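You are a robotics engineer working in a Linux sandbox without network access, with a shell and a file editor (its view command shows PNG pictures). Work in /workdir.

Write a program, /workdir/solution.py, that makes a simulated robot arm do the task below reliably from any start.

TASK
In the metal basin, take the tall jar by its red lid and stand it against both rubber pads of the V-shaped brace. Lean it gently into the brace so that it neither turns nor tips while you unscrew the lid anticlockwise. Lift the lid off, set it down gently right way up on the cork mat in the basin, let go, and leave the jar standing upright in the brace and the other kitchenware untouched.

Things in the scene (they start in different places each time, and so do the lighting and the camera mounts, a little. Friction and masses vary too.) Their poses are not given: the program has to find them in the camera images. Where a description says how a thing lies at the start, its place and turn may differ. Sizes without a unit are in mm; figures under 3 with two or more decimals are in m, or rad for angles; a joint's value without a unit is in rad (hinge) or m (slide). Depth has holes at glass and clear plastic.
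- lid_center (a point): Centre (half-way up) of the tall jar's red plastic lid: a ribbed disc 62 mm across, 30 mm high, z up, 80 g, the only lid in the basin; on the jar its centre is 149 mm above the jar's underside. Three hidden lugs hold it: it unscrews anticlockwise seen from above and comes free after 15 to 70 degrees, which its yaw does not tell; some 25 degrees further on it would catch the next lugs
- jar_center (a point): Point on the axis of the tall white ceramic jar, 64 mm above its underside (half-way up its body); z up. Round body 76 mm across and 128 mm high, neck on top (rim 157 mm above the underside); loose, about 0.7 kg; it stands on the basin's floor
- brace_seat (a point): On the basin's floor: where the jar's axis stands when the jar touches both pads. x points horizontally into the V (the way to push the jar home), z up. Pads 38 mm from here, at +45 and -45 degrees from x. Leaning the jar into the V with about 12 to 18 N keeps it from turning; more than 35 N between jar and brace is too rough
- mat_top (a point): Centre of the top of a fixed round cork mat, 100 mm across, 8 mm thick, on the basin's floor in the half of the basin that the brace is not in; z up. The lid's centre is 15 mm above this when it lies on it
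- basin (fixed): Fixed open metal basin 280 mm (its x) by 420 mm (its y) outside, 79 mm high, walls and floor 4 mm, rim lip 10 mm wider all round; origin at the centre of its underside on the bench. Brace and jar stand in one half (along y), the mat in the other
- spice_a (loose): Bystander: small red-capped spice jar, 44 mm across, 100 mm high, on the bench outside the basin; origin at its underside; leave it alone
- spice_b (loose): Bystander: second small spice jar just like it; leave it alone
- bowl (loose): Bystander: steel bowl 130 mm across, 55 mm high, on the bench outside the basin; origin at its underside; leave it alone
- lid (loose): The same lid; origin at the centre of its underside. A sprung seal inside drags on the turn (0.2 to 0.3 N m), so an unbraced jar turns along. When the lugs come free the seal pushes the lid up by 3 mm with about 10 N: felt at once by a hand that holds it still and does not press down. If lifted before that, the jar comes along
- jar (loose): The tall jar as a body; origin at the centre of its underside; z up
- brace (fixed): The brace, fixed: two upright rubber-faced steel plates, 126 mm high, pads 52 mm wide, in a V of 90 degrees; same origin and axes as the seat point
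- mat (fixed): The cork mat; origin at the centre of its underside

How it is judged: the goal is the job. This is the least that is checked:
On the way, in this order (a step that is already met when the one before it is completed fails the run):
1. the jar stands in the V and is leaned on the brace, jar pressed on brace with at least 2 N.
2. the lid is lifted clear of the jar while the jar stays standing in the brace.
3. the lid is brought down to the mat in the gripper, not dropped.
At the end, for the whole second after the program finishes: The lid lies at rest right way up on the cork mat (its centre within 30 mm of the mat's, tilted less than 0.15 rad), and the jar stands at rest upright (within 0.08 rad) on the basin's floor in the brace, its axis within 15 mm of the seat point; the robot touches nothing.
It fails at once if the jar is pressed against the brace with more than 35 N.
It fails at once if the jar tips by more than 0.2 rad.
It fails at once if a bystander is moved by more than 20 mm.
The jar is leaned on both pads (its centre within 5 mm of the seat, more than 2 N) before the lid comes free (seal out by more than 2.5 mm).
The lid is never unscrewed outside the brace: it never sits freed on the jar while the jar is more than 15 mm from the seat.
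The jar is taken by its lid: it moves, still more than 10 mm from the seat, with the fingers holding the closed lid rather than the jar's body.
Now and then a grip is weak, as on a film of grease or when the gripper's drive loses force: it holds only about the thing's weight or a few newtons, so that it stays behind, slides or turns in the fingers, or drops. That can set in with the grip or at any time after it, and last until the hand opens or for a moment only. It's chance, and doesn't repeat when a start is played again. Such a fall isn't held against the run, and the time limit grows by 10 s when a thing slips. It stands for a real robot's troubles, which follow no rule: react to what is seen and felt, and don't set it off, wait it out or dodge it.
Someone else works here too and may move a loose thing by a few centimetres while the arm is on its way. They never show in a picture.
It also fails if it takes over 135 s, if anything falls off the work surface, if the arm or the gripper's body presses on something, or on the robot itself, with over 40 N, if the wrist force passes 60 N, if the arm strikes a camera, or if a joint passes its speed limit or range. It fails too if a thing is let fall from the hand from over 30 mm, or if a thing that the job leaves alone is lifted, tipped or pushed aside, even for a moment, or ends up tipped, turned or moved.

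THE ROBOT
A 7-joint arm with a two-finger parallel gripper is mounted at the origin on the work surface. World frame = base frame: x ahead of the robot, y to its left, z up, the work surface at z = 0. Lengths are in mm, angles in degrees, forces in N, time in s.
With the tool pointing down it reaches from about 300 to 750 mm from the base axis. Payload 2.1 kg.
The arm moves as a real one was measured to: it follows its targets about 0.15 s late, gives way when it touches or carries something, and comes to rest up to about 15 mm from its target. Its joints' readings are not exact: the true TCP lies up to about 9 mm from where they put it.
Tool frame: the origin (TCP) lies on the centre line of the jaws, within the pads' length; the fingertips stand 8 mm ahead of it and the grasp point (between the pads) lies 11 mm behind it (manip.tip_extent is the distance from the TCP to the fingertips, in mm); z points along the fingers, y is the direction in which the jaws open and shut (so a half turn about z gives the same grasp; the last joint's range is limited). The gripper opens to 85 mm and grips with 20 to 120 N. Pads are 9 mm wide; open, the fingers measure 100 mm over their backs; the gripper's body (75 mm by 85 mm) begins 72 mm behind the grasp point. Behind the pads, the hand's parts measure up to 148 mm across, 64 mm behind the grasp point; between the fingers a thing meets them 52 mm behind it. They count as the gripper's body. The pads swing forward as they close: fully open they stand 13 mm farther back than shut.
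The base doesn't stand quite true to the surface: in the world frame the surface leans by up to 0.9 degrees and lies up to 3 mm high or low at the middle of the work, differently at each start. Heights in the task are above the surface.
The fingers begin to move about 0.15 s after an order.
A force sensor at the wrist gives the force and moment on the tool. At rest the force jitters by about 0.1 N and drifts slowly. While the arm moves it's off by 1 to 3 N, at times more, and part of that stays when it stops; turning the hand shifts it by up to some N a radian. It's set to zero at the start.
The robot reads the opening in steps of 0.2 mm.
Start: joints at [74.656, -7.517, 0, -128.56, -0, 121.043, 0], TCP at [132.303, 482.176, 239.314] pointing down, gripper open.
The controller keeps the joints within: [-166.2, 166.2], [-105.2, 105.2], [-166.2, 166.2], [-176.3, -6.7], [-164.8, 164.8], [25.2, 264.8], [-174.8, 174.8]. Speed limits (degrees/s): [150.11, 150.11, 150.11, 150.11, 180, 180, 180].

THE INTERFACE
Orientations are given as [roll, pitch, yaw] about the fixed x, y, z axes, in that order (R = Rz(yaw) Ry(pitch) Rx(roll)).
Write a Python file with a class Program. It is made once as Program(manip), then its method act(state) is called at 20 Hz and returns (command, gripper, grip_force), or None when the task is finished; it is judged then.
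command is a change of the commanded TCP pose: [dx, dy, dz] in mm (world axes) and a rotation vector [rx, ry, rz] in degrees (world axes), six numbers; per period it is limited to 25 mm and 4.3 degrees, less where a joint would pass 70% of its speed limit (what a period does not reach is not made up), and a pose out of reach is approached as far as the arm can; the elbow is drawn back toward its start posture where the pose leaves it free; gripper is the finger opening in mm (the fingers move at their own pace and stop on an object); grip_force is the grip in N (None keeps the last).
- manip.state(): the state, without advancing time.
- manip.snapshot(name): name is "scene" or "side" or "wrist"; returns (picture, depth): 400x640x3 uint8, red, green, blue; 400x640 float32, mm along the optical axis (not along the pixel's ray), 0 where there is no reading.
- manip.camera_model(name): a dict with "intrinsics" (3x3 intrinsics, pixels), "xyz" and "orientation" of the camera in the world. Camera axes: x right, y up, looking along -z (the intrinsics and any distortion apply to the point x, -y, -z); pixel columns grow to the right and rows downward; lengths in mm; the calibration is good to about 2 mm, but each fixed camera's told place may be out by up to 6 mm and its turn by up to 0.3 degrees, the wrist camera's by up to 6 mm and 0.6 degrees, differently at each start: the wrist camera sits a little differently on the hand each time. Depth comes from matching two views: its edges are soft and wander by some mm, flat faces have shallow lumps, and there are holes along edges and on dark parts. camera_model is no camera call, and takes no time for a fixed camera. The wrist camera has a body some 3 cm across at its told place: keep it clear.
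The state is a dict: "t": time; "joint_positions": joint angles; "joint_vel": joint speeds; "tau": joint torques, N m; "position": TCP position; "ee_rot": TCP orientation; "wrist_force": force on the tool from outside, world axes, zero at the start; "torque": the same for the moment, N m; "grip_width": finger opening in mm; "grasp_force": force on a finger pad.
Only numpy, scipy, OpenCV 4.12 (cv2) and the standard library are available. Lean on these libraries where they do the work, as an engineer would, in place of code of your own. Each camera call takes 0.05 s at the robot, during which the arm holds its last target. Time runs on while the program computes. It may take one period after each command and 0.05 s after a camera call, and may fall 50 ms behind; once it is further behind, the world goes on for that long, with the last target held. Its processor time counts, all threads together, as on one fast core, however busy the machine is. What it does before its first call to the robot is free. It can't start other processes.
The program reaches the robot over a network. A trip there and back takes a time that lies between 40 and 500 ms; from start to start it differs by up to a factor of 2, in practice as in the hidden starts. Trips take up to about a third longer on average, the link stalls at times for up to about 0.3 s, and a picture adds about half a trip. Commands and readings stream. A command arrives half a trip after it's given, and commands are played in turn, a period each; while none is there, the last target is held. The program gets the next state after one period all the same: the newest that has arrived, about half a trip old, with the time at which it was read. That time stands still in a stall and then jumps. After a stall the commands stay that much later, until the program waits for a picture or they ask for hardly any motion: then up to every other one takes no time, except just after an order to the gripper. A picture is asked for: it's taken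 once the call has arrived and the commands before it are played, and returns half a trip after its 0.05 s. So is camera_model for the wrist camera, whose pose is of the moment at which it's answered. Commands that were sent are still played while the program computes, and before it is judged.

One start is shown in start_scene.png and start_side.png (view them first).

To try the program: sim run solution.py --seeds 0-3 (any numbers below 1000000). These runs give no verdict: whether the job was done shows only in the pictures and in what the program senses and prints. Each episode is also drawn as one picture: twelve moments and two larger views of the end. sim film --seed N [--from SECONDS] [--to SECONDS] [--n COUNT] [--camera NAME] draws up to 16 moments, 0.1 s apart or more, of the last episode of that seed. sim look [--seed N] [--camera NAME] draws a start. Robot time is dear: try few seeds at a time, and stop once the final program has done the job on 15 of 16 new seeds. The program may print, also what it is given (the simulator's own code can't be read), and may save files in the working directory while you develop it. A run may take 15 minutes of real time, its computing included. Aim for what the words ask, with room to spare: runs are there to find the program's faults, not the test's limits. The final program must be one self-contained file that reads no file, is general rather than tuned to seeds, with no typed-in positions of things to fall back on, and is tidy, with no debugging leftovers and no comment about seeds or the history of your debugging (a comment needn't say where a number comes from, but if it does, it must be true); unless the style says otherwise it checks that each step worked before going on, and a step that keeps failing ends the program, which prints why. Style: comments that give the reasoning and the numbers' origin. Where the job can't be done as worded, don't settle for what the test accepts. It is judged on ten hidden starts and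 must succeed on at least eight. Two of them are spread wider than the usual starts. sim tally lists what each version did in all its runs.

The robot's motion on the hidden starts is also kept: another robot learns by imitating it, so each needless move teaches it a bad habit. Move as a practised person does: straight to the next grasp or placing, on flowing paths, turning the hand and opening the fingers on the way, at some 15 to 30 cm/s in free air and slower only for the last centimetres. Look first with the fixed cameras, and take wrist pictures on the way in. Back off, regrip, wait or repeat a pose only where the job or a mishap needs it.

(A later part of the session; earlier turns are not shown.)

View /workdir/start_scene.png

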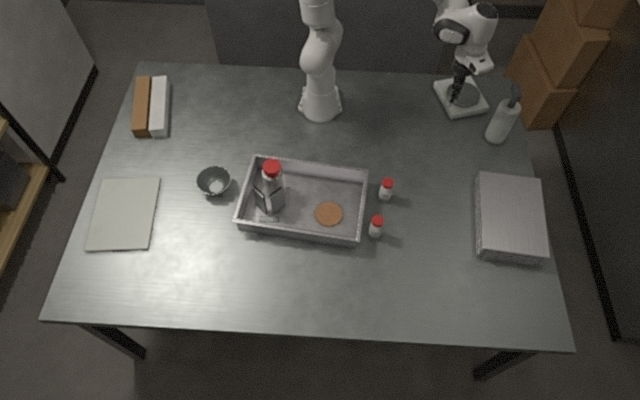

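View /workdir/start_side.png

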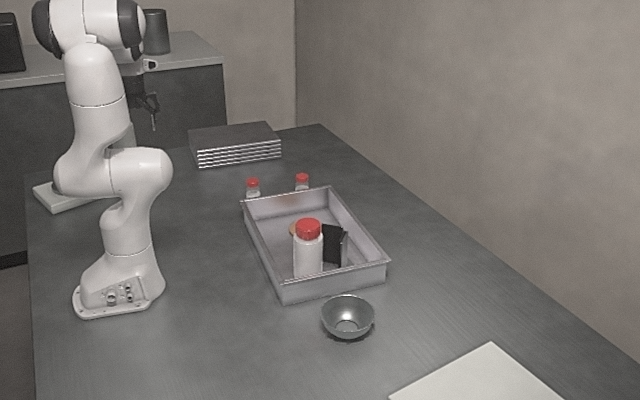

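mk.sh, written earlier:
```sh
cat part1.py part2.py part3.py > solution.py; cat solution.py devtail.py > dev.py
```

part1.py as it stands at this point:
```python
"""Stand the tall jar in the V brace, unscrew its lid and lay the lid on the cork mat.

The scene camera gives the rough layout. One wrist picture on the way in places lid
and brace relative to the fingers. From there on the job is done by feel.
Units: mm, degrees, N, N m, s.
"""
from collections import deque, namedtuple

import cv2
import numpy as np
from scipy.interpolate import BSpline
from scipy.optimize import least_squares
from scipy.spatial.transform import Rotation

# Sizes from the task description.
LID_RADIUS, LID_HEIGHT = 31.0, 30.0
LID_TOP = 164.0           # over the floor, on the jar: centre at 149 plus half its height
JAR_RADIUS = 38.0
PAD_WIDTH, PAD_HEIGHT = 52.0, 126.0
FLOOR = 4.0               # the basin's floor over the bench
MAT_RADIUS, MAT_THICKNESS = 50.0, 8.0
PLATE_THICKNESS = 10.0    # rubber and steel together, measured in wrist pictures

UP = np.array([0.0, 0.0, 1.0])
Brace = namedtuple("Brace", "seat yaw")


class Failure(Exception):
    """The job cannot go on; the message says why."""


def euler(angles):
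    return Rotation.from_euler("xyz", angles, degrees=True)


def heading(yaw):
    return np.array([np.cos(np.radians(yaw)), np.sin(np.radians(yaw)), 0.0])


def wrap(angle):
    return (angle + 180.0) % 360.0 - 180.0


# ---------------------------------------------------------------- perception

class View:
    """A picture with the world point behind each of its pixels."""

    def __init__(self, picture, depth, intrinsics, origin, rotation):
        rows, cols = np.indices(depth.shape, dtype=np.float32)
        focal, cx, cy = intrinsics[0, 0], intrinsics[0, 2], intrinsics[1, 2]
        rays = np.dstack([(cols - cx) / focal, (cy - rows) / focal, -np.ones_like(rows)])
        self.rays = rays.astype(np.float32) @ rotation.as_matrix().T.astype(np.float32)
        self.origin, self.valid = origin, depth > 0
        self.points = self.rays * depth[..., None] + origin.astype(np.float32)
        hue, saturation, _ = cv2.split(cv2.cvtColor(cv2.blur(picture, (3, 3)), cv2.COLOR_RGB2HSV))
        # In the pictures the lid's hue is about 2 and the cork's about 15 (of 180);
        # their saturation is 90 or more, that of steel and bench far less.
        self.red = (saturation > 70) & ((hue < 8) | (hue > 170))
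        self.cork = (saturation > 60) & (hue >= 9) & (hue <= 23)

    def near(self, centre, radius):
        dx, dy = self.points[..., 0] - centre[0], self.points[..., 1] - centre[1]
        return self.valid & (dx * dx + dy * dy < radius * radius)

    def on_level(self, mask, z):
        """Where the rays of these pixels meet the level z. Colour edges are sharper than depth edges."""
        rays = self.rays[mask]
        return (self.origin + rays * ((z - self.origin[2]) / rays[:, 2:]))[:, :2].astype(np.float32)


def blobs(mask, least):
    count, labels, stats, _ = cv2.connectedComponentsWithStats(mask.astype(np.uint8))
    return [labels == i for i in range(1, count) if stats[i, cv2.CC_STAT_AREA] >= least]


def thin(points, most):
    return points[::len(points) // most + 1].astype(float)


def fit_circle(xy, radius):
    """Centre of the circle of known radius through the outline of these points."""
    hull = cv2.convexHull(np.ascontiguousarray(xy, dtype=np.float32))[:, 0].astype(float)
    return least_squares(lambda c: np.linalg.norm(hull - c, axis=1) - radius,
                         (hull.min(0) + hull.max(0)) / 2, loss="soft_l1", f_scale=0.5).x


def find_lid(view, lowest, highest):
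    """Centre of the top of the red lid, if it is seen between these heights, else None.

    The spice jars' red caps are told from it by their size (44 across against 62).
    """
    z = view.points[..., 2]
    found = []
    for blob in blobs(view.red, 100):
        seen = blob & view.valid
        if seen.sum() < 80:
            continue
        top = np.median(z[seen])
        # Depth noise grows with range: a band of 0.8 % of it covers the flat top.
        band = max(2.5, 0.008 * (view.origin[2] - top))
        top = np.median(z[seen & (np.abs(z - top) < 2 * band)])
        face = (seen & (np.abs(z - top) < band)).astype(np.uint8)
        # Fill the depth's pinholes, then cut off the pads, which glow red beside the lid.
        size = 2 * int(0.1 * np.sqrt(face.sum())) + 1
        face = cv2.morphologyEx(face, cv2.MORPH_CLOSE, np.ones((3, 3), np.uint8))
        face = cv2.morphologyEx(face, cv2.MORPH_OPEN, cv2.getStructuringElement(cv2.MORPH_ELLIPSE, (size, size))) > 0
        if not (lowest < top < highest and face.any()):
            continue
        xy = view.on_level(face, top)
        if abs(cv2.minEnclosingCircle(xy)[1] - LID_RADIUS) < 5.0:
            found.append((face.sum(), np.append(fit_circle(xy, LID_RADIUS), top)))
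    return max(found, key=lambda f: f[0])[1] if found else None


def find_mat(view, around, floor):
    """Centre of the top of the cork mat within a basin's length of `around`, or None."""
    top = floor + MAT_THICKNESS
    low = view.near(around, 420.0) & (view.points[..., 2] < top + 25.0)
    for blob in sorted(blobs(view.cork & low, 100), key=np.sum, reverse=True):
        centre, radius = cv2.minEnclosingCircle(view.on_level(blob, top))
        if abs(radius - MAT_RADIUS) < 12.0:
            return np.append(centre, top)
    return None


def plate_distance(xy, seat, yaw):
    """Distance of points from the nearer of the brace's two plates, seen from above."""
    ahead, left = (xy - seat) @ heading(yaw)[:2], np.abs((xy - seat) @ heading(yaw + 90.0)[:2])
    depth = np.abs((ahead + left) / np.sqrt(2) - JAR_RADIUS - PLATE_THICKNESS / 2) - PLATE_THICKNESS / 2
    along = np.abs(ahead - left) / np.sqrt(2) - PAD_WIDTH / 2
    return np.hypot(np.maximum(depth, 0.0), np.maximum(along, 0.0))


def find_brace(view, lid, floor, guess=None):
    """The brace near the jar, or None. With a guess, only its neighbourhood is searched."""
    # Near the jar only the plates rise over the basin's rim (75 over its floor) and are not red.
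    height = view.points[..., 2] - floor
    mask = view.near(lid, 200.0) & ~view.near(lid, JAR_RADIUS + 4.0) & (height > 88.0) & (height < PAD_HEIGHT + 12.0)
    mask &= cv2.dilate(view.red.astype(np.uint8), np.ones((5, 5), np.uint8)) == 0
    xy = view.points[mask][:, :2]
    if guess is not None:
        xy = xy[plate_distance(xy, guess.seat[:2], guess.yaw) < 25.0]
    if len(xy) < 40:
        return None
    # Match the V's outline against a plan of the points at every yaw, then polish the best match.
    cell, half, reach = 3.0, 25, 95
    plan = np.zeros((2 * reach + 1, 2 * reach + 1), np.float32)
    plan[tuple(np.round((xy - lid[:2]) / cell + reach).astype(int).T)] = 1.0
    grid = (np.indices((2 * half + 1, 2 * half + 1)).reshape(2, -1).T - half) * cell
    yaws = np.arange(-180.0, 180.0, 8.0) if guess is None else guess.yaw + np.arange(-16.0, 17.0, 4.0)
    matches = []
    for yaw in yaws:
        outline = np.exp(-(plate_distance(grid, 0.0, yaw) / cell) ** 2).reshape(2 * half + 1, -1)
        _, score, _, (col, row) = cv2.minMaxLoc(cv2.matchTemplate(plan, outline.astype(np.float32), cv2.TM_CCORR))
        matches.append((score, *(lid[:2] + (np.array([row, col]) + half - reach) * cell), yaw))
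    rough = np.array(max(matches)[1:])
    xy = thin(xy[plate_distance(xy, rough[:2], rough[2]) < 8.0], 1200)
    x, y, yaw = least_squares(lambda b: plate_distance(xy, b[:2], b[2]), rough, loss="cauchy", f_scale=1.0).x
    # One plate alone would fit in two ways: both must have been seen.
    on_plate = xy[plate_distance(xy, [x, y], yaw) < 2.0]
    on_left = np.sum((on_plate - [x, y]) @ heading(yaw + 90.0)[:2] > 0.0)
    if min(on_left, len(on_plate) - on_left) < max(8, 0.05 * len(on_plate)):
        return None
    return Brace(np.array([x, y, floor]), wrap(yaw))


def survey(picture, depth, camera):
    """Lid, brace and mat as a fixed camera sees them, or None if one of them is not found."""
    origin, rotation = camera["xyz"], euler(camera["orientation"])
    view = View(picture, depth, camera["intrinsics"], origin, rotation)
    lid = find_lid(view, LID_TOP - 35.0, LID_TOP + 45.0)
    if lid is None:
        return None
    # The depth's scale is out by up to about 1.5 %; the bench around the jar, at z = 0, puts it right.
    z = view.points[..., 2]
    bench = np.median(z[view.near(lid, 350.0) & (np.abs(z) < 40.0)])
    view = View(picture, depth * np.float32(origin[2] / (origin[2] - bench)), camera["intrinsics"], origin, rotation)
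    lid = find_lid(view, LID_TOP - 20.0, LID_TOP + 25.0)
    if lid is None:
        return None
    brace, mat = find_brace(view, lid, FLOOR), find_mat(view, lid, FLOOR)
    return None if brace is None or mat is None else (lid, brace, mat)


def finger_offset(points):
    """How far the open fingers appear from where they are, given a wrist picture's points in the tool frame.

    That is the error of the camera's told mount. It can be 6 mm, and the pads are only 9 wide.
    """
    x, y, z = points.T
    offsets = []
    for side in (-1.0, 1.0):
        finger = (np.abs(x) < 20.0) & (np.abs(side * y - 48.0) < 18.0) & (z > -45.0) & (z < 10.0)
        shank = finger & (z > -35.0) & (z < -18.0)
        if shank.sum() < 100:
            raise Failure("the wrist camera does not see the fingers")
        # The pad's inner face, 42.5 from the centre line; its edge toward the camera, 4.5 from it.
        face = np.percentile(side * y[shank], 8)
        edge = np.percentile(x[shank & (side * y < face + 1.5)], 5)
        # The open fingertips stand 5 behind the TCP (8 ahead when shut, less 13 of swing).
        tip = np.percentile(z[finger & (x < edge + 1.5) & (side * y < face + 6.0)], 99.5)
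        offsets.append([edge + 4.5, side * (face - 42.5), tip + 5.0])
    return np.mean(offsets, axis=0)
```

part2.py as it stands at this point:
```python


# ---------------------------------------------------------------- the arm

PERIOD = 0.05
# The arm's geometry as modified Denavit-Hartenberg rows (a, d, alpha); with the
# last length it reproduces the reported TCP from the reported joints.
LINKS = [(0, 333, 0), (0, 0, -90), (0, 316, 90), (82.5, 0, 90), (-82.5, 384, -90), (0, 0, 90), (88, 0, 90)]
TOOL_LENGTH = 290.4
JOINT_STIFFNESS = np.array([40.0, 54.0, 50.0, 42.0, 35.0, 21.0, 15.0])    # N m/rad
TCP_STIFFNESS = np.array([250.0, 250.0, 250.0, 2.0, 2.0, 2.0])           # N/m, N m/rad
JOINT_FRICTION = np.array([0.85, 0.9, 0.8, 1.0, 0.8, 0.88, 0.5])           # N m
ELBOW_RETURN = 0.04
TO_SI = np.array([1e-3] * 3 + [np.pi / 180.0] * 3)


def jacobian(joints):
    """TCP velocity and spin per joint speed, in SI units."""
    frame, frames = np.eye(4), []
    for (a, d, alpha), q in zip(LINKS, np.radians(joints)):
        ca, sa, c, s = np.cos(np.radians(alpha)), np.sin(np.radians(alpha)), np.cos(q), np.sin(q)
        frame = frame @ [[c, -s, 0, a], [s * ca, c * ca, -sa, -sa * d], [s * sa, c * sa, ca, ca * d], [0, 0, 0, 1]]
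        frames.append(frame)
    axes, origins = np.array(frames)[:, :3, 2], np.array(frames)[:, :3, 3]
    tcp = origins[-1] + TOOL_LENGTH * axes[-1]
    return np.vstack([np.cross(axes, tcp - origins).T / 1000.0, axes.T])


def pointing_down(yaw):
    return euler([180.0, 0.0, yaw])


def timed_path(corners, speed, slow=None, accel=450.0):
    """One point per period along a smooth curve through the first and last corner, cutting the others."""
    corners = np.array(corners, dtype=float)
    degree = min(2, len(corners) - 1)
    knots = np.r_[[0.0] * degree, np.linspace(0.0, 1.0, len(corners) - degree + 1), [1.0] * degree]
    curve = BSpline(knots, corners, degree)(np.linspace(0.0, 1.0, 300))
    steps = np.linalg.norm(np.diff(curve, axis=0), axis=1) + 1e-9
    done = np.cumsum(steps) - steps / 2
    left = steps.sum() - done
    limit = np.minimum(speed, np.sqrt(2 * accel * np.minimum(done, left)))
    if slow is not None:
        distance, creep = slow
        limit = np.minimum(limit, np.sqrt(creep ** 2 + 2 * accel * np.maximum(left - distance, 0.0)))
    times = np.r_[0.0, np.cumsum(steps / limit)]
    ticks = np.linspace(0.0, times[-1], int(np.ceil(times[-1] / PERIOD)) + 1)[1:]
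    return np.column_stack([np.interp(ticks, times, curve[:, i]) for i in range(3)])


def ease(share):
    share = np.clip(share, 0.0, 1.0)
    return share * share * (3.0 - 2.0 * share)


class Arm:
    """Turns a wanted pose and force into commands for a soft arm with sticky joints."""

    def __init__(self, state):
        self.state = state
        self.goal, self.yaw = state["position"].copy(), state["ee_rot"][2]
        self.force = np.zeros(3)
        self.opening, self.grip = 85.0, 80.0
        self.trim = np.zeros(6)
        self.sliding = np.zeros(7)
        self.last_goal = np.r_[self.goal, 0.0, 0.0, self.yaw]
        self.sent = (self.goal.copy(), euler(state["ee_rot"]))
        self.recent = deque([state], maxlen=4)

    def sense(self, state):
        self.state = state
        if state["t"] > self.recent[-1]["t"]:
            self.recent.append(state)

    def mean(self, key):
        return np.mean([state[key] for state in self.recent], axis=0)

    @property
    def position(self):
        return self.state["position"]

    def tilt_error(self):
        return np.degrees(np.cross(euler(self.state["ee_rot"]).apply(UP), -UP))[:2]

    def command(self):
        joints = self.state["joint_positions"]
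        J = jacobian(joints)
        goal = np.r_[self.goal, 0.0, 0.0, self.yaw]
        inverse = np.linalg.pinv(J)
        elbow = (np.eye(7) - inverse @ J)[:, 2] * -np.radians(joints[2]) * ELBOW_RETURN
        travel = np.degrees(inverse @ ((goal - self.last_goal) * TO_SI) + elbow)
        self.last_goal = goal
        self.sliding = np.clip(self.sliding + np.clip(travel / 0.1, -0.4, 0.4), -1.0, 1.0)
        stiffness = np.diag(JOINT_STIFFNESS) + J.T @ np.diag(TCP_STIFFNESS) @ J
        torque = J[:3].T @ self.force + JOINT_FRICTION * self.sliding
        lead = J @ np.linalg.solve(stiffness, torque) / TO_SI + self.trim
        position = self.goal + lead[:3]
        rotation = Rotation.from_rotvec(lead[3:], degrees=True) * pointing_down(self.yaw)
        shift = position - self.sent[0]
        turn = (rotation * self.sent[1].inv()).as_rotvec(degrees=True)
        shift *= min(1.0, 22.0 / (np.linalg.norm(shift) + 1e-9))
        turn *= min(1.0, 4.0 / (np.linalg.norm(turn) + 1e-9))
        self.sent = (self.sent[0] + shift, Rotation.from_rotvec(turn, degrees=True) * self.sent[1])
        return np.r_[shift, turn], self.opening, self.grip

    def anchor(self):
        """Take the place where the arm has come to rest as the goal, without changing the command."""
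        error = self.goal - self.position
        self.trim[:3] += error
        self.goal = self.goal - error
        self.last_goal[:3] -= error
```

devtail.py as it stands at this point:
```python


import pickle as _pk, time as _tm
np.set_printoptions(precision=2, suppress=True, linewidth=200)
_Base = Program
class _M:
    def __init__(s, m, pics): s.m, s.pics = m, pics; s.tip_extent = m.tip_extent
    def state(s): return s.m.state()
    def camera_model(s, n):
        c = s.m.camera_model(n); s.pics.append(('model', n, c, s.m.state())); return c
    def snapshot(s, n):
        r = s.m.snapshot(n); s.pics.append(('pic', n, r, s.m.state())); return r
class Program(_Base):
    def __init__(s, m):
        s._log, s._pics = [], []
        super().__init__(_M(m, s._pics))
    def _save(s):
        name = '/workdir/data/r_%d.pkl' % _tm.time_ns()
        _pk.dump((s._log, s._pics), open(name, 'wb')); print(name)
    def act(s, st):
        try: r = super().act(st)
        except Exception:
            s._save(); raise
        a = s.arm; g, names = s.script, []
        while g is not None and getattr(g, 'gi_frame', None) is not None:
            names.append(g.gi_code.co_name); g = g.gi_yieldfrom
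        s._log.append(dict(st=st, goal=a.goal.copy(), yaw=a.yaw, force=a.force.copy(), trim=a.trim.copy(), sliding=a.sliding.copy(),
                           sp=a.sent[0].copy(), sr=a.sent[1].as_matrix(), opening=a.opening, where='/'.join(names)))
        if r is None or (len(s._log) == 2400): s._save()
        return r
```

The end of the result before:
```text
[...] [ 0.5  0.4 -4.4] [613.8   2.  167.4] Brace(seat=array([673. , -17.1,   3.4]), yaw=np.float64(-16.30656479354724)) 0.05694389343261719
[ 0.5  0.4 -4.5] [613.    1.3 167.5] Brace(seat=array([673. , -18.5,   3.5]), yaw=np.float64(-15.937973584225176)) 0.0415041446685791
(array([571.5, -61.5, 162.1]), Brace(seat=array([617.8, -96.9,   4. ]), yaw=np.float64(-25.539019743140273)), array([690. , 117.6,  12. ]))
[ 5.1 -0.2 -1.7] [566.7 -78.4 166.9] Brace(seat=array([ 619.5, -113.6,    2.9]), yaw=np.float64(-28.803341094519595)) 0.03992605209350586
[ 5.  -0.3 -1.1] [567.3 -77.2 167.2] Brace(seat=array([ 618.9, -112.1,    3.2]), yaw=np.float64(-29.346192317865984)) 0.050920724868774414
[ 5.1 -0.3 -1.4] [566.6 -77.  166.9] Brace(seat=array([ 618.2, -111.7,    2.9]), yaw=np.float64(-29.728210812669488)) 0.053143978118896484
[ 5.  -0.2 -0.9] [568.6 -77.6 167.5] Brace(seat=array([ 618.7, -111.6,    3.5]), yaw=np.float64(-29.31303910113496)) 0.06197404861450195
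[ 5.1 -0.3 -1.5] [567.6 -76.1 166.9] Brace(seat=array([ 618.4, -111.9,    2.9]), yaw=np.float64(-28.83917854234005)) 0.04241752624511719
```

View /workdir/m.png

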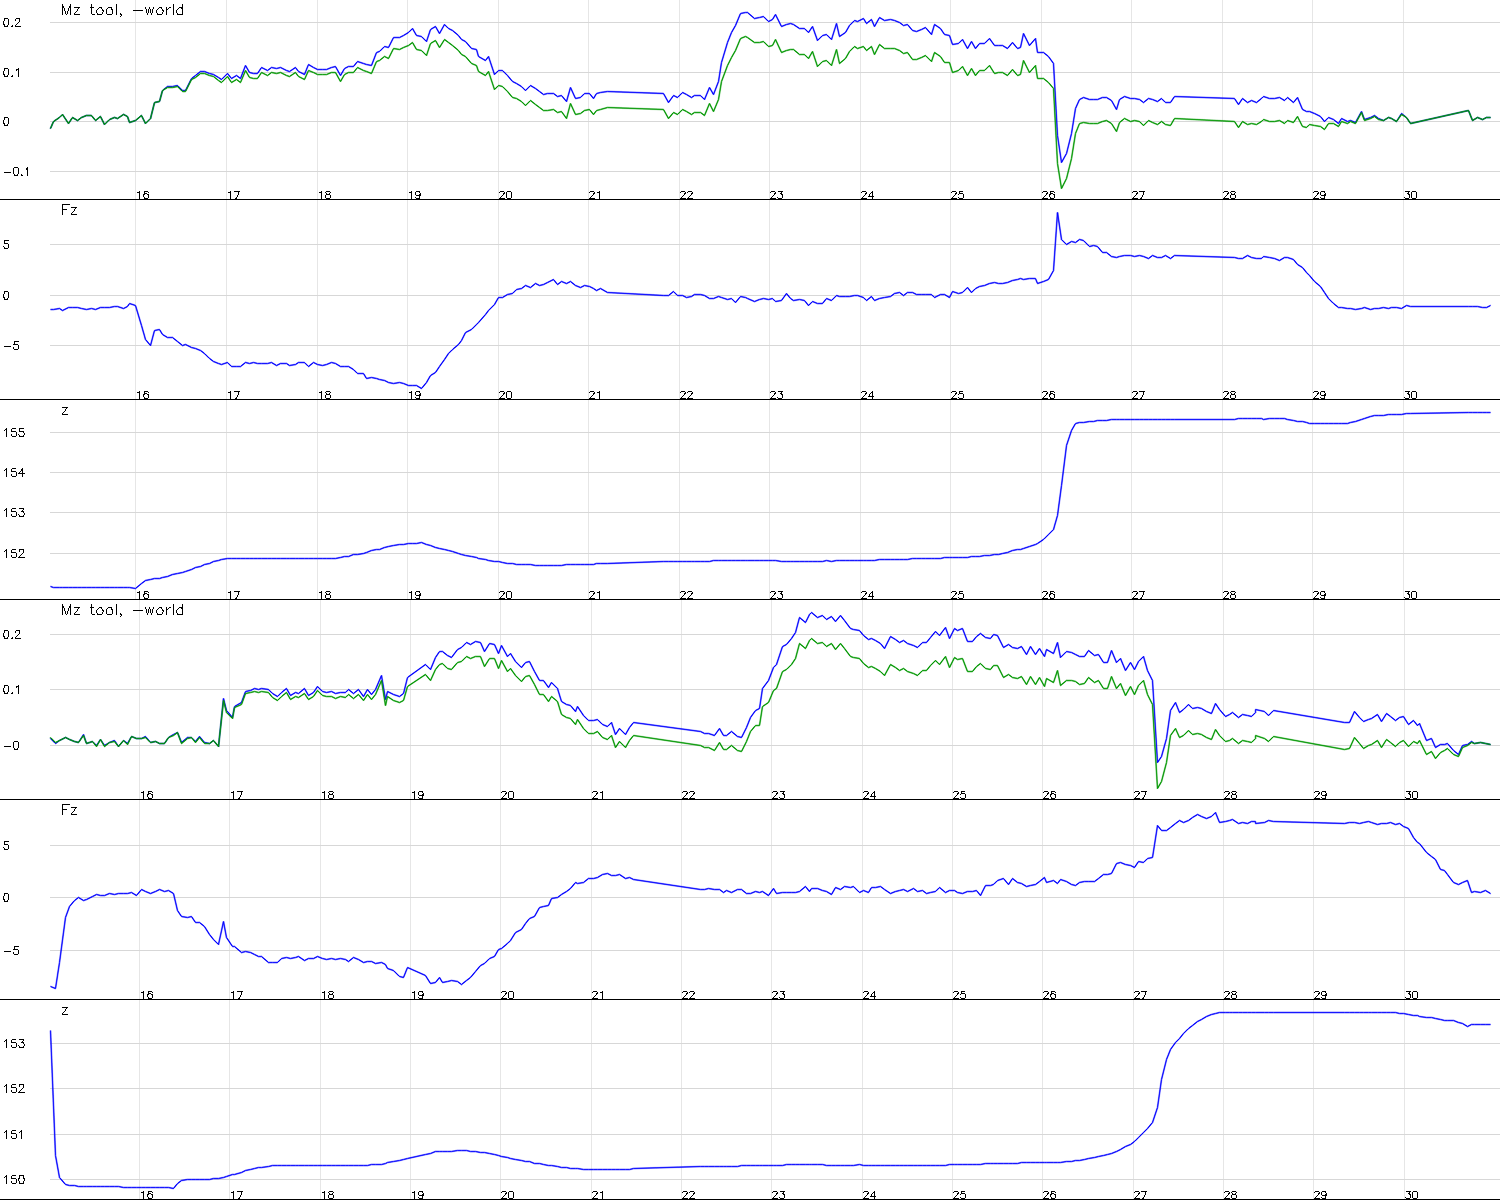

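```bash
cd /workdir; python3 - <<'E'
s=open('part1.py').read()
s=s.replace('''def euler(angles):''','''class Mishap(Exception):
    """A step went wrong in a way that letting go, looking and gripping anew can mend."""


def euler(angles):''')
s=s.replace('''def wrap(angle):''','''def apart(a, b):
    """Horizontal distance between two points."""
    return np.hypot(a[0] - b[0], a[1] - b[1])


def wrap(angle):''')
s=s.replace("self.origin, self.valid = origin, depth > 0","self.origin, self.depth, self.valid = origin, depth, depth > 0")
s=s.replace('''

def blobs(''','''
    def solid_points(self, centre, radius, highest):
        """Points around `centre`, without the strays that soft depth edges leave in mid-air."""
        step = cv2.morphologyEx(self.depth, cv2.MORPH_GRADIENT, np.ones((3, 3), np.uint8))
        return self.points[self.near(centre, radius) & (step < 0.04 * self.depth) & (self.points[..., 2] < highest)]


def blobs(''')
s=s.replace('''def find_mat(''','''def find_red(view, around, floor):
    """Rough place of the lid, whichever way up it lies and however little of it shows, or None."""
    height = view.points[..., 2] - floor
    # On the floor it reaches no higher than its width; on the jar it is over the spice jars' caps (100).
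    possible = (height < 2 * LID_RADIUS + MAT_THICKNESS) | ((height > PAD_HEIGHT) & (height < LID_TOP + LID_HEIGHT))
    found = blobs(view.red & possible & view.near(around, 300.0), 40)
    return np.median(view.points[max(found, key=np.sum)], axis=0).astype(float) if found else None


def lid_is_locked(view, lid):
    """Whether the lid sits right down on the jar.

    Its top is then 36 over the jar's shoulder (164 - 128); the seal lifts a freed lid by 3 more.
    The two states measured 36.5 and 40.
    """
    ring = view.near(lid, JAR_RADIUS - 1.0) & ~view.near(lid, LID_RADIUS + 2.5) & ~view.red
    drop = lid[2] - view.points[ring][:, 2]
    drop = drop[(drop > 32.0) & (drop < 48.0)]
    return len(drop) > 200 and np.percentile(drop, 25) < 38.3


def find_mat(''')
s=s.replace('''    """Lid, brace and mat as a fixed camera sees them, or None if one of them is not found."""''','''    """A fixed camera's view with the lid, brace and mat in it, or None if one of them is not found."""''')
s=s.replace("else (lid, brace, mat)","else (view, lid, brace, mat)")
s+='''

def clear_yaw(obstacles, tcp, yaw):
    """The yaw nearest to `yaw` at which the hand can come straight down to `tcp` among these points."""
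    # The hand as boxes: height over the TCP at which each begins, its centre and half sizes along tool x, y.
    # Open fingers and linkage as measured in wrist pictures, body as described, camera at its told place.
    boxes = [(0.0, 0.0, 0.0, 10.0, 57.0), (42.0, 0.0, 0.0, 20.0, 74.0), (78.0, 0.0, 0.0, 38.0, 43.0),
             (135.0, -74.0, -21.0, 20.0, 20.0)]
    around = thin(obstacles, 6000) - tcp
    # The last joint reads about bearing - yaw, and must stay within 175 either way.
    bearing = np.degrees(np.arctan2(tcp[1], tcp[0]))
    choices = [yaw + turn for turn in sorted(range(-120, 121, 10), key=abs) if abs(bearing - yaw - turn) < 162.0]

    def room(choice):
        x, y, z = pointing_down(choice).inv().apply(around).T
        gaps = [np.where(-z > begin, np.maximum(np.abs(x - cx) - half_x, np.abs(y - cy) - half_y), np.inf)
                for begin, cx, cy, half_x, half_y in boxes]
        # The five nearest points may be noise. More than 10 mm of room is not worth a turn.
        return np.sort(np.r_[np.min(gaps, axis=0), [10.0] * 6])[5]

    return max(choices, key=room)
'''
s=s.replace('''def heading(yaw):''','''def pointing_down(yaw):
    return euler([180.0, 0.0, yaw])


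def heading(yaw):''')
open('part1.py','w').write(s)
E
cat > part2.py <<'E'


# ---------------------------------------------------------------- the arm

PERIOD = 0.05
# The arm's geometry as modified Denavit-Hartenberg rows (a, d, alpha). With the
# tool's length they reproduce the reported TCP from the reported joints.
LINKS = [(0, 333, 0), (0, 0, -90), (0, 316, 90), (82.5, 0, 90), (-82.5, 384, -90), (0, 0, 90), (88, 0, 90)]
TOOL_LENGTH = 290.4
# The arm is pulled to its target by a spring at each joint and one at the TCP, against
# dry friction in the joints. These are fitted to logged joint torques.
JOINT_STIFFNESS = np.array([42.0, 48.0, 41.0, 41.0, 28.0, 23.0, 15.0])   # N m/rad
TCP_STIFFNESS = np.array([260.0, 390.0, 710.0, 3.0, 4.0, 2.0])           # N/m, N m/rad
JOINT_FRICTION = np.array([0.85, 1.0, 0.8, 1.0, 0.8, 0.88, 0.5])         # N m
ELBOW_RETURN = 0.04       # share of the third joint's angle that the controller takes back each period
TO_SI = np.array([1e-3] * 3 + [np.pi / 180.0] * 3)
OPEN = 85.0
GRIP_FORCE = 80.0         # the 9 mm pads must hold the jar upright against the lean, not just its weight


def jacobian(joints):
    """TCP velocity and spin per joint speed, in SI units."""
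    frame, frames = np.eye(4), []
    for (a, d, alpha), q in zip(LINKS, np.radians(joints)):
        ca, sa, c, s = np.cos(np.radians(alpha)), np.sin(np.radians(alpha)), np.cos(q), np.sin(q)
        frame = frame @ [[c, -s, 0, a], [s * ca, c * ca, -sa, -sa * d], [s * sa, c * sa, ca, ca * d], [0, 0, 0, 1]]
        frames.append(frame)
    axes, origins = np.array(frames)[:, :3, 2], np.array(frames)[:, :3, 3]
    tcp = origins[-1] + TOOL_LENGTH * axes[-1]
    return np.vstack([np.cross(axes, tcp - origins).T / 1000.0, axes.T])


def timed_path(corners, speed, slow=(), accel=450.0):
    """One point per period along a smooth curve from the first corner to the last, cutting the others.

    `slow` lists (length, speed) limits: over the path's first mm if the length is positive, else over its last.
    """
    corners = np.array(corners, dtype=float)
    degree = min(2, len(corners) - 1)
    knots = np.r_[[0.0] * degree, np.linspace(0.0, 1.0, len(corners) - degree + 1), [1.0] * degree]
    spline, along = BSpline(knots, corners, degree), np.linspace(0.0, 1.0, 400)
    curve = spline(along)
    steps = np.linalg.norm(np.diff(curve, axis=0), axis=1) + 1e-9
    done = np.cumsum(steps) - steps / 2
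    left = steps.sum() - done
    # Limits on the squared speed: the ends, the bends, the slow stretches.
    bend = np.linalg.norm(np.gradient(np.diff(curve, axis=0) / steps[:, None], axis=0), axis=1) / steps
    limit = np.minimum(speed ** 2, np.minimum(2 * accel * np.minimum(done, left), accel / (bend + 1e-9) + 100.0))
    for length, creep in slow:
        limit = np.where((done if length > 0 else left) < abs(length), np.minimum(limit, creep ** 2), limit)
    # Each limit also holds back its neighbours, through the acceleration.
    limit = np.minimum.accumulate(limit - 2 * accel * done) + 2 * accel * done
    limit = np.minimum.accumulate((limit - 2 * accel * left)[::-1])[::-1] + 2 * accel * left
    times = np.r_[0.0, np.cumsum(steps / np.sqrt(np.maximum(limit, 1e-9)))]
    ticks = np.arange(-1, np.ceil(times[-1] / PERIOD) + 3) * PERIOD
    # A running mean over a quarter of a second takes out the jerks that would set the soft arm swinging.
    return uniform_filter1d(np.column_stack([np.interp(ticks, times, axis) for axis in curve.T]), 5, axis=0, mode="nearest")


def ease(share):
    share = np.clip(share, 0.0, 1.0)
    return share * share * (3.0 - 2.0 * share)


class Arm:
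    """Turns a wanted pose and force into commands for a soft arm with sticky joints.

    Readings come back some 0.5 s after the command that caused them, too late to steer by.
    So the command leads the goal by the spring travel that friction and the force will take up.
    """

    def __init__(self, state):
        self.goal, self.yaw = state["position"].copy(), state["ee_rot"][2]
        self.force = np.zeros(3)          # what the hand is to exert
        self.opening = OPEN
        self.state, self.recent = state, deque([state], maxlen=3)
        self.force_zero = np.zeros(3)
        self.trim = np.zeros(6)           # what the model misses, learnt whenever the arm is at rest
        self.sliding = np.zeros(7)        # the way each joint last moved, -1 to 1
        self.last_goal = np.r_[self.goal, 0.0, 0.0, self.yaw]
        self.sent = (self.goal.copy(), euler(state["ee_rot"]))

    def sense(self, state):
        self.state = state
        if state["t"] > self.recent[-1]["t"]:
            self.recent.append(state)

    @property
    def position(self):
        return self.state["position"]

    @property
    def exerted(self):
        """The force that the hand exerts; z is positive when it carries something."""
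        return self.force_zero - np.mean([state["wrist_force"] for state in self.recent], axis=0)

    @property
    def twist(self):
        """The moment with which the hand turns something anticlockwise about its own axis."""
        return np.mean([euler(state["ee_rot"]).apply(UP) @ state["torque"] for state in self.recent])

    def anchor(self):
        """Take the place where the arm has come to rest as its goal, without changing the command."""
        error = self.goal - self.position
        self.trim[:3] += error
        self.last_goal[:3] -= error
        self.goal = self.goal - error

    def command(self):
        joints = self.state["joint_positions"]
        jac = jacobian(joints)
        inverse = np.linalg.pinv(jac)
        goal = np.r_[self.goal, 0.0, 0.0, self.yaw]
        elbow = (np.eye(7) - inverse @ jac)[:, 2] * -np.radians(joints[2]) * ELBOW_RETURN
        travel = np.degrees(inverse @ ((goal - self.last_goal) * TO_SI) + elbow)
        self.last_goal = goal
        # Friction changes sides over half a degree of travel, in no less than a quarter of a second.
        self.sliding = np.clip(self.sliding + np.clip(travel / 0.25, -0.4, 0.4), -1.0, 1.0)
        # Only most of the friction is made up for: too much would push a resting joint on.
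        torque = jac[:3].T @ self.force + 0.8 * JOINT_FRICTION * self.sliding
        stiffness = np.diag(JOINT_STIFFNESS) + jac.T @ np.diag(TCP_STIFFNESS) @ jac
        lead = jac @ np.linalg.solve(stiffness, torque) / TO_SI + self.trim
        shift = self.goal + lead[:3] - self.sent[0]
        rotation = Rotation.from_rotvec(lead[3:], degrees=True) * pointing_down(self.yaw)
        turn = (rotation * self.sent[1].inv()).as_rotvec(degrees=True)
        # Stay inside the limits per period (25 mm, 4.3 degrees), so that `sent` remains true.
        shift *= min(1.0, 22.0 / (np.linalg.norm(shift) + 1e-9))
        turn *= min(1.0, 4.0 / (np.linalg.norm(turn) + 1e-9))
        self.sent = (self.sent[0] + shift, Rotation.from_rotvec(turn, degrees=True) * self.sent[1])
        return np.r_[shift, turn], self.opening, GRIP_FORCE
E
sed -i 's/^from scipy.optimize/from scipy.ndimage import uniform_filter1d\nfrom scipy.optimize/' part1.py
cat > part3.py <<'E'


# ---------------------------------------------------------------- the job

TRIES = 6
LOOK_HEIGHT = 55.0        # TCP over the lid for the picture on the way in; the fingers hide little from here
GRIP_DEPTH = 23.0         # TCP under the lid's top: the fingertips stay 10 over the jar's shoulder and the brace
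SHUT = 50.0               # fingers that lose the lid stop here, instead of squeezing it away like a pip
RELEASED = 74.0           # enough to let go of the lid, without spreading toward the basin's walls
JAR_WEIGHT, LID_WEIGHT = 7.7, 0.8     # 0.7 kg and 80 g together; 80 g
CARRY_HEIGHT = 9.0
LEAN = 14.0               # within the advised 12 to 18 N; the pads feel 1.4 times this, far from the 35 N limit


class Program:
    def __init__(self, manip):
        self.manip = manip
        self.arm = Arm(manip.state())
        self.delay = 0.6              # from a command to the reading of its effect; measured at the first picture
        self.mount = None             # wrist camera: intrinsics, and place and turn in the tool frame
        self.mount_error = None
        self.brace = self.mat = self.near_mat = None
        self.brace_measured = False   # by the wrist camera, and so in the arm's own slightly untrue coordinates
        self.in_hand = None           # from the TCP to the top of the held lid
        self.jar_came_along = False
        self.script = self.job()

    def act(self, state):
        """The job is a generator that sets the arm's goal and yields once per period."""
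        self.arm.sense(state)
        try:
            next(self.script)
        except StopIteration:
            return None
        except Failure as failure:
            print("Stopped:", failure)
            return None
        return self.arm.command()

    def job(self):
        lid = self.look_around()
        yield from self.move([lid + 135.0 * UP, lid + LOOK_HEIGHT * UP], 280.0, self.grip_yaw(), slow=[(-20.0, 80.0)])
        for _ in range(TRIES):
            try:
                locked = yield from self.take_lid()
                if locked:
                    yield from self.stand_jar_in_brace()
                    yield from self.lean()
                    yield from self.unscrew()
                yield from self.lay_lid_on_mat()
                yield from self.check_lid_on_mat()
                return
            except Mishap as mishap:
                print(f"At {self.arm.state['t']:.1f} s: {mishap}")
                yield from self.let_go()
        raise Failure(f"the job went wrong {TRIES} times")

    # ------------------------------------------------------------ moving

    def wait(self, seconds, watch=None):
        for _ in range(round(seconds / PERIOD)):
            yield
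            if watch:
                watch()

    def move(self, corners, speed, yaw=None, slow=(), watch=None):
        """Follow a path, turning on the way. `watch` may raise a Mishap, or end the move by returning True."""
        arm = self.arm
        path = timed_path([arm.goal, *corners], speed, slow)
        start, turn = arm.yaw, 0.0 if yaw is None else yaw - arm.yaw
        # The turn is over before the final approach, and averages at most 50 degrees/s.
        turning = max(0.7 * len(path), abs(turn) / 50.0 / PERIOD)
        for i in range(max(len(path), int(np.ceil(turning)))):
            arm.goal, arm.yaw = path[min(i, len(path) - 1)], start + turn * ease((i + 1) / turning)
            yield
            if watch and watch():
                return True
        return False

    def ramp(self, force, goal, seconds, watch=None):
        """Blend to another force and a goal close by."""
        arm = self.arm
        old_force, old_goal, count = arm.force, arm.goal, round(seconds / PERIOD)
        for i in range(1, count + 1):
            share = ease(i / count)
            arm.force, arm.goal = old_force + (force - old_force) * share, old_goal + (goal - old_goal) * share
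            yield
            if watch:
                watch()

    def holds_lid(self):
        # The pads give a little: on the 62 mm lid the opening reads 59.
        return 55.0 < self.arm.state["grip_width"] < 65.0

    def check_grip(self):
        if not self.holds_lid():
            raise Mishap("the fingers have lost the lid")

    def let_go(self):
        """Stop leaning or lifting, then open. Opening first would let the tensed arm spring forward."""
        arm = self.arm
        if not self.holds_lid():
            arm.opening = OPEN
        yield from self.ramp(np.zeros(3), arm.goal, 0.5)
        arm.opening = OPEN
        yield from self.wait(0.3)

    # ------------------------------------------------------------ looking

    def look_around(self):
        """Find lid, brace and mat with a fixed camera; returns the lid's top."""
        manip, arm = self.manip, self.arm
        # Asked once, at rest: later poses of the wrist camera follow from the hand's, with no trip to the robot.
        camera, state = manip.camera_model("wrist"), manip.state()
        to_hand = euler(state["ee_rot"]).inv()
        self.mount = (camera["intrinsics"], to_hand.apply(camera["xyz"] - state["position"]),
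                      to_hand * euler(camera["orientation"]))
        for name in ("scene", "scene", "side"):
            asked = manip.state()["t"]
            picture, depth = manip.snapshot(name)
            # A picture takes 0.05 s and a trip and a half; a command's effect is read a trip and the arm's lag later.
            self.delay = np.clip((manip.state()["t"] - asked - 0.05) / 1.5, 0.1, 0.55) + 0.2
            found = survey(picture, depth, manip.camera_model(name))
            if found is not None:
                view, lid, self.brace, self.mat = found
                self.near_mat = view.solid_points(self.mat, 130.0, LID_TOP + 20.0) - self.mat
                arm.sense(manip.state())
                return lid
        raise Failure("the fixed cameras do not show the lid, the brace and the mat")

    def look(self, settle=0.3):
        """A wrist picture. Its pose is read some 0.2 s after it is taken, so the arm has to be at rest."""
        arm = self.arm
        yield from self.wait(settle)
        picture, depth = self.manip.snapshot("wrist")
        arm.sense(self.manip.state())
        arm.anchor()
        intrinsics, origin, rotation = self.mount
        if self.mount_error is None:
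            view = View(picture, depth, intrinsics, origin, rotation)
            self.mount_error = finger_offset(view.points[view.valid])
        hand = euler(arm.state["ee_rot"])
        return View(picture, depth, intrinsics, arm.position + hand.apply(origin - self.mount_error), hand * rotation)

    @property
    def floor(self):
        return self.brace.seat[2]

    def lid_in(self, view):
        return find_lid(view, self.floor + LID_HEIGHT - 10.0, self.floor + LID_TOP + LID_HEIGHT)

    def measure_brace(self, view, lid):
        """Correct the brace's pose from a wrist picture of the closed jar, and the mat's with it."""
        brace = find_brace(view, lid, lid[2] - LID_TOP, self.brace)
        if brace is None or abs(wrap(brace.yaw - self.brace.yaw)) > (5.0 if self.brace_measured else 15.0):
            return
        # Fixed camera and arm disagree by up to 20 mm, but by nearly the same all over the basin.
        self.mat = self.mat + brace.seat - self.brace.seat
        self.brace, self.brace_measured = brace, True

    def search(self, view):
        """Where to look for a lid that the wrist picture does not show lying or standing right way up."""
        middle = (self.brace.seat + self.mat) / 2
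        spot = find_red(view, middle, self.floor)
        for name in ("scene", "side"):
            if spot is None:
                camera = self.manip.camera_model(name)
                fixed = View(*self.manip.snapshot(name), camera["intrinsics"], camera["xyz"], euler(camera["orientation"]))
                spot = find_red(fixed, middle, FLOOR)
        return middle if spot is None else spot

    def sight_lid(self):
        """Look until the hand has a good view of the lid; returns its top and the yaw to grip it with."""
        arm, rise = self.arm, 0.0
        for _ in range(4):
            view = yield from self.look()
            arm.force_zero = arm.state["wrist_force"].copy()
            lid, yaw = self.lid_in(view), arm.yaw
            if lid is None:
                lid = self.search(view)
            elif lid[2] < self.floor + PAD_HEIGHT:
                # It lies in the basin, perhaps by a wall: come straight down, turned so as to fit.
                obstacles = view.solid_points(lid, 130.0, self.floor + LID_TOP)
                obstacles = obstacles[np.hypot(*(obstacles - lid)[:, :2].T) > LID_RADIUS + 6.0]
                yaw = clear_yaw(obstacles[obstacles[:, 2] < arm.position[2] - 10.0], lid - GRIP_DEPTH * UP, yaw)
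                if apart(lid, arm.position) < 15.0 and abs(yaw - arm.yaw) < 15.0:
                    return lid, yaw
            else:
                if not self.brace_measured:
                    self.measure_brace(view, lid)
                if self.brace_measured:
                    turn_left = lid_is_locked(view, lid) or self.jar_came_along
                    return lid, min(yaw, self.grip_yaw() + 10.0) if turn_left else yaw
                rise += 50.0          # a finger hides a plate
            height = self.floor + LID_TOP + LOOK_HEIGHT + rise
            yield from self.move([np.r_[arm.goal[:2], height], np.r_[arm.goal[:2], height], np.r_[lid[:2], height]], 200.0, yaw)
        raise Failure("the wrist camera does not show the lid right way up" if self.brace_measured
                      else "the wrist camera does not show the lid and the brace")

    # ------------------------------------------------------------ the steps

    def grip_yaw(self):
        """The hand's yaw before unscrewing.

        The jaws then start 25 degrees short of the line of the lean and turn through it, so a pad
        pushes the lid and little rests on friction. The last joint must have 90 degrees left, too.
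        """
        bearing = np.degrees(np.arctan2(self.brace.seat[1], self.brace.seat[0]))
        return min(self.brace.yaw + 65.0, bearing + 70.0)

    def take_lid(self):
        """Grip the lid wherever it is; returns whether it is still locked to the jar."""
        arm = self.arm
        lid, yaw = yield from self.sight_lid()
        grip = lid - GRIP_DEPTH * UP
        clear = lid + 15.0 * UP       # the open fingertips are 20 over the lid
        if arm.goal[2] > clear[2]:
            corners = [np.r_[lid[:2], (arm.goal[2] + clear[2]) / 2], clear, grip]
        elif apart(lid, arm.goal) < 9.0:
            corners = [grip]          # already astride it, with 11.5 to spare on either side
        else:
            corners = [np.r_[arm.goal[:2], clear[2]], np.r_[arm.goal[:2], clear[2] + 15.0], clear + 15.0 * UP, clear, grip]

        def touched():
            if arm.exerted[2] < -6.0:
                arm.goal = arm.position + 10.0 * UP
                raise Mishap("a finger came down on something")

        yield from self.move(corners, 150.0, yaw, slow=[(-30.0, 60.0)], watch=touched)
        yield from self.wait(0.1, touched)
        arm.opening = SHUT
        # The fingers start 0.15 s late and need 0.2 s.
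        view = yield from self.look(settle=0.5)
        lid = self.lid_in(view)
        if lid is None or not self.holds_lid():
            raise Mishap("the fingers closed beside the lid")
        self.in_hand = lid - arm.position
        # The lid's widest point has to be on the pads, which reach 4.5 either way.
        if abs(self.in_hand @ heading(arm.yaw)) > 4.0 or not GRIP_DEPTH - 9.0 < self.in_hand[2] < GRIP_DEPTH + 6.0:
            raise Mishap("the lid sits badly between the pads")
        if apart(lid, self.brace.seat) > 15.0 and lid[2] > self.floor + PAD_HEIGHT and lid_is_locked(view, lid):
            self.measure_brace(view, lid)
        locked = lid[2] > self.floor + PAD_HEIGHT and (lid_is_locked(view, lid) or self.jar_came_along)
        self.jar_came_along = False
        return locked

    def seated_tcp(self):
        return self.brace.seat + LID_TOP * UP - self.in_hand

    def stand_jar_in_brace(self):
        """Lift the jar a little, since dragged by its lid it would tip, and stand it just short of the pads."""
        arm, seat = self.arm, self.seated_tcp()
        if apart(arm.goal, seat) < 7.0:
            return
        into, left = heading(self.brace.yaw), heading(self.brace.yaw + 90.0)
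        start = arm.goal.copy()
        x, y = (start - seat) @ into, (start - seat) @ left
        # Reach the V's centre line before the pads. From beside a plate, first back away from its outer edge.
        plan = [(x, y)]
        if abs(y) > 20.0 and x > -JAR_RADIUS:
            plan.append((-JAR_RADIUS, y))
        plan += [(min(max(plan[-1][0], -abs(y) - 8.0, -JAR_RADIUS), -4.0), 0.0), (-3.0, 0.0)]
        corners = [np.r_[(seat + a * into + b * left)[:2], start[2] + CARRY_HEIGHT] for a, b in plan]
        down = corners[-1] - CARRY_HEIGHT * UP

        def carried():
            self.check_grip()
            # The hand is up, but less than half of the weight hangs on it.
            if arm.position[2] > start[2] + CARRY_HEIGHT / 2 + 1.0 and arm.exerted[2] < JAR_WEIGHT / 2:
                raise Mishap("the jar has slipped down in the fingers")
            if np.hypot(*arm.exerted[:2]) > 10.0:
                raise Mishap("the jar has run into something")

        try:
            yield from self.ramp(JAR_WEIGHT * UP, start + CARRY_HEIGHT * UP, 0.7, carried)
            # Should the jar slip, the hand drags its lid on until that is known. 20 mm tip it by 0.13 rad at most.
            yield from self.move([*corners[1:], down], 20.0 / self.delay, watch=carried)
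        except Mishap:
            # Go back to where it happened, and down to where the jar stands.
            arm.goal = np.r_[arm.position[:2], start[2]]
            raise

    def hold_lean(self):
        """One period of force control: the lean along the V, nothing across it, only the lid's weight upward."""
        arm = self.arm
        wanted = LEAN * heading(self.brace.yaw) + LID_WEIGHT * UP
        error = wanted - arm.exerted
        # A gain of 0.4 per delay settles without swinging. The bound keeps a slipping grip from winding it up.
        arm.force = np.clip(arm.force + 0.4 * PERIOD / self.delay * error, wanted - 6.0, wanted + 6.0)
        return error

    def check_seated(self):
        self.check_grip()
        if apart(self.arm.position, self.seated_tcp()) > 10.0:
            raise Mishap("the hand is not over the brace's seat")

    def lean(self):
        arm, into = self.arm, heading(self.brace.yaw)
        yield from self.ramp(LEAN * into + LID_WEIGHT * UP, np.r_[self.seated_tcp()[:2], arm.goal[2]], 1.2, self.check_grip)
        yield from self.wait(self.delay - 0.2, self.check_grip)
        for _ in range(round(4.0 / PERIOD)):
            self.check_seated()
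            error = self.hold_lean()
            if abs(error @ into) < 2.0 and np.linalg.norm(error) < 4.0:
                break
            yield
        else:
            raise Mishap("the lean does not settle")
        if arm.position[2] > self.seated_tcp()[2] + 7.0:
            raise Mishap("the fingers have slid up the lid")

    def unscrew(self):
        """Turn until the seal lifts the hand, then ease off the lean."""
        arm = self.arm
        start_yaw, lowest, dragging = arm.yaw, arm.position[2], 0.0
        # The hand turns on by about 10 degrees before the news is back, of the 25 to the next lugs.
        speed = 10.0 / (self.delay + 0.1)
        for tick in range(round(20.0 / PERIOD)):
            arm.yaw += speed * PERIOD * ease((tick + 1) / 6.0)
            self.hold_lean()
            yield
            self.check_seated()
            # The lid creeps up by 1 mm at the lugs' ends, then jumps the rest of its 3 mm.
            lowest = min(lowest, arm.position[2])
            if arm.position[2] > lowest + 2.0:
                break
            # The drag reads 0.15 N m or more, a free or slipping lid about 0.05.
            turned = wrap(arm.state["ee_rot"][2] - start_yaw)
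            if arm.twist > 0.09:
                dragging = turned
            if turned > dragging + 15.0:
                raise Mishap("the fingers slide round the lid")
            # The lid is free by 70 degrees, unless it slips or the jar turns along.
            if turned > 85.0 or arm.state["joint_positions"][6] < -158.0:
                raise Mishap("the lid has not come free")
        else:
            raise Mishap("the hand does not turn")
        # The lid has 23 mm of neck to slide off. Any force across that would drag the jar.
        yield from self.ramp(LID_WEIGHT * UP, np.r_[arm.position[:2], lowest + 3.5], 0.7)

    def lay_lid_on_mat(self):
        """Lift the lid straight off, swing it over to the mat, feel for the mat and let go."""
        arm = self.arm
        start = arm.goal.copy()
        place = self.mat + LID_HEIGHT * UP - self.in_hand
        yaw = clear_yaw(self.near_mat + self.mat, place, arm.yaw)
        # The curve runs straight up for 35 mm, which clears the neck by 12. Off the floor, it first clears the jar.
        top = max(start[2] + 50.0, self.floor + LID_TOP + 30.0 if apart(start, place) > MAT_RADIUS else 0.0)
        # The mat's height is known to about 5 mm: creep from 7 over it until it is felt.
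        corners = [np.r_[start[:2], top - 30.0], np.r_[start[:2], top], np.r_[place[:2], top],
                   np.r_[place[:2], min(place[2] + 60.0, top - 10.0)], place - 15.0 * UP]
        creep = 7.0 / self.delay
        arm.force = LID_WEIGHT * UP
        heights = deque(maxlen=5)

        def landed():
            self.check_grip()
            if arm.exerted[2] > JAR_WEIGHT / 2 + 1.0 and arm.position[2] > start[2] + 3.0 and apart(arm.position, start) < 10.0:
                self.jar_came_along = True
                raise Mishap("the jar comes up with the lid")
            heights.append(arm.position[2])
            # The force reading wanders while the arm moves, so the hand must have stopped sinking as well.
            return arm.position[2] < place[2] + 20.0 and arm.exerted[2] < -1.5 and np.ptp(heights) < 1.0

        try:
            felt = yield from self.move(corners, 220.0, yaw, slow=[(30.0, 50.0), (-22.0, creep), (-35.0, 60.0)], watch=landed)
            for _ in range(round((self.delay + 0.5) / PERIOD)):
                if felt:
                    break
                yield
                felt = landed()
        except Mishap:
            if self.jar_came_along:
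                yield from self.move([np.r_[start[:2], arm.goal[2]], start], 50.0)
            raise
        if not felt:
            raise Failure("the mat was not felt under the lid")
        # Take the pressure off as the fingers open, or the hand would sink onto the mat.
        arm.opening = RELEASED
        yield from self.ramp(np.zeros(3), np.r_[arm.goal[:2], max(arm.goal[2], arm.position[2] - 2.0)], 0.4)
        yield from self.move([arm.goal + 80.0 * UP], 200.0, slow=[(10.0, 60.0)])

    def check_lid_on_mat(self):
        view = yield from self.look(settle=0.15)
        mat, lid = find_mat(view, self.mat, self.mat[2] - MAT_THICKNESS), self.lid_in(view)
        if mat is not None:
            self.mat = mat
        # Within 19 mm of the centre the whole lid is on the mat.
        if lid is None or apart(lid, self.mat) > MAT_RADIUS - LID_RADIUS:
            raise Mishap("the lid is not lying on the middle of the mat")
E
python3 - <<'E'
s=open('/workdir/devtail.py').read()
s=s.replace("        if r is None or (len","""        if r is None:
            try:
                for n in ('scene', 'side'): s.manip.camera_model(n); s.manip.snapshot(n)
                p = [p for p in s._pics if p[:2] == ('pic', 'wrist')][-1]; st = p[3]; h = euler(st['ee_rot'])
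                v = View(*p[2], s.mount[0], st['position'] + h.apply(s.mount[1] - s.mount_error), h * s.mount[2])
                print('lid-mat', s.lid_in(v) - s.mat, 'delay %.2f' % s.delay, 'brace', s.brace.seat, round(s.brace.yaw), 'mat', s.mat, 'mount', s.mount_error, 'inhand', s.in_hand)
            except Exception as e: print('dev', repr(e))
        if r is None or (len""")
open('/workdir/devtail.py','w').write(s)
E
sh mk.sh; sim run dev.py --seeds 0-1
```

```text
seed 0: ran (24.87 s, 0.26 s of it while the program computed)
  peaks (forces smoothed over 0.04 s; joint_speed as a share of its limit): {'wrist_N': 19.53, 'joint_speed': 0.26}
  printed:
    lid-mat [-5.66 -7.42 31.9 ] delay 0.52 brace [ 613.73 -144.11    6.12] 1 mat [695.19  73.04  14.12] mount [ 3.94 -1.31 -3.87] inhand [ 0.34 -0.18 20.66]
    /workdir/data/r_1799214354932446816.pkl
seed 1: ran (26.27 s, 0.28 s of it while the program computed)
  peaks (forces smoothed over 0.04 s; joint_speed as a share of its limit): {'wrist_N': 22.93, 'joint_speed': 0.22}
  printed:
    lid-mat [-5.96 -9.53 28.79] delay 0.51 brace [654.72 -27.68   3.68] 3 mat [657.1  199.44  11.68] mount [ 3.25  4.71 -2.9 ] inhand [ 0.47  1.09 21.12]
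    /workdir/data/r_1799214357533652701.pkl
seed 0 drawn, picture: /workdir/pics/film_8_0.png
seed 1 drawn, picture: /workdir/pics/film_8_1.png
2 run
```

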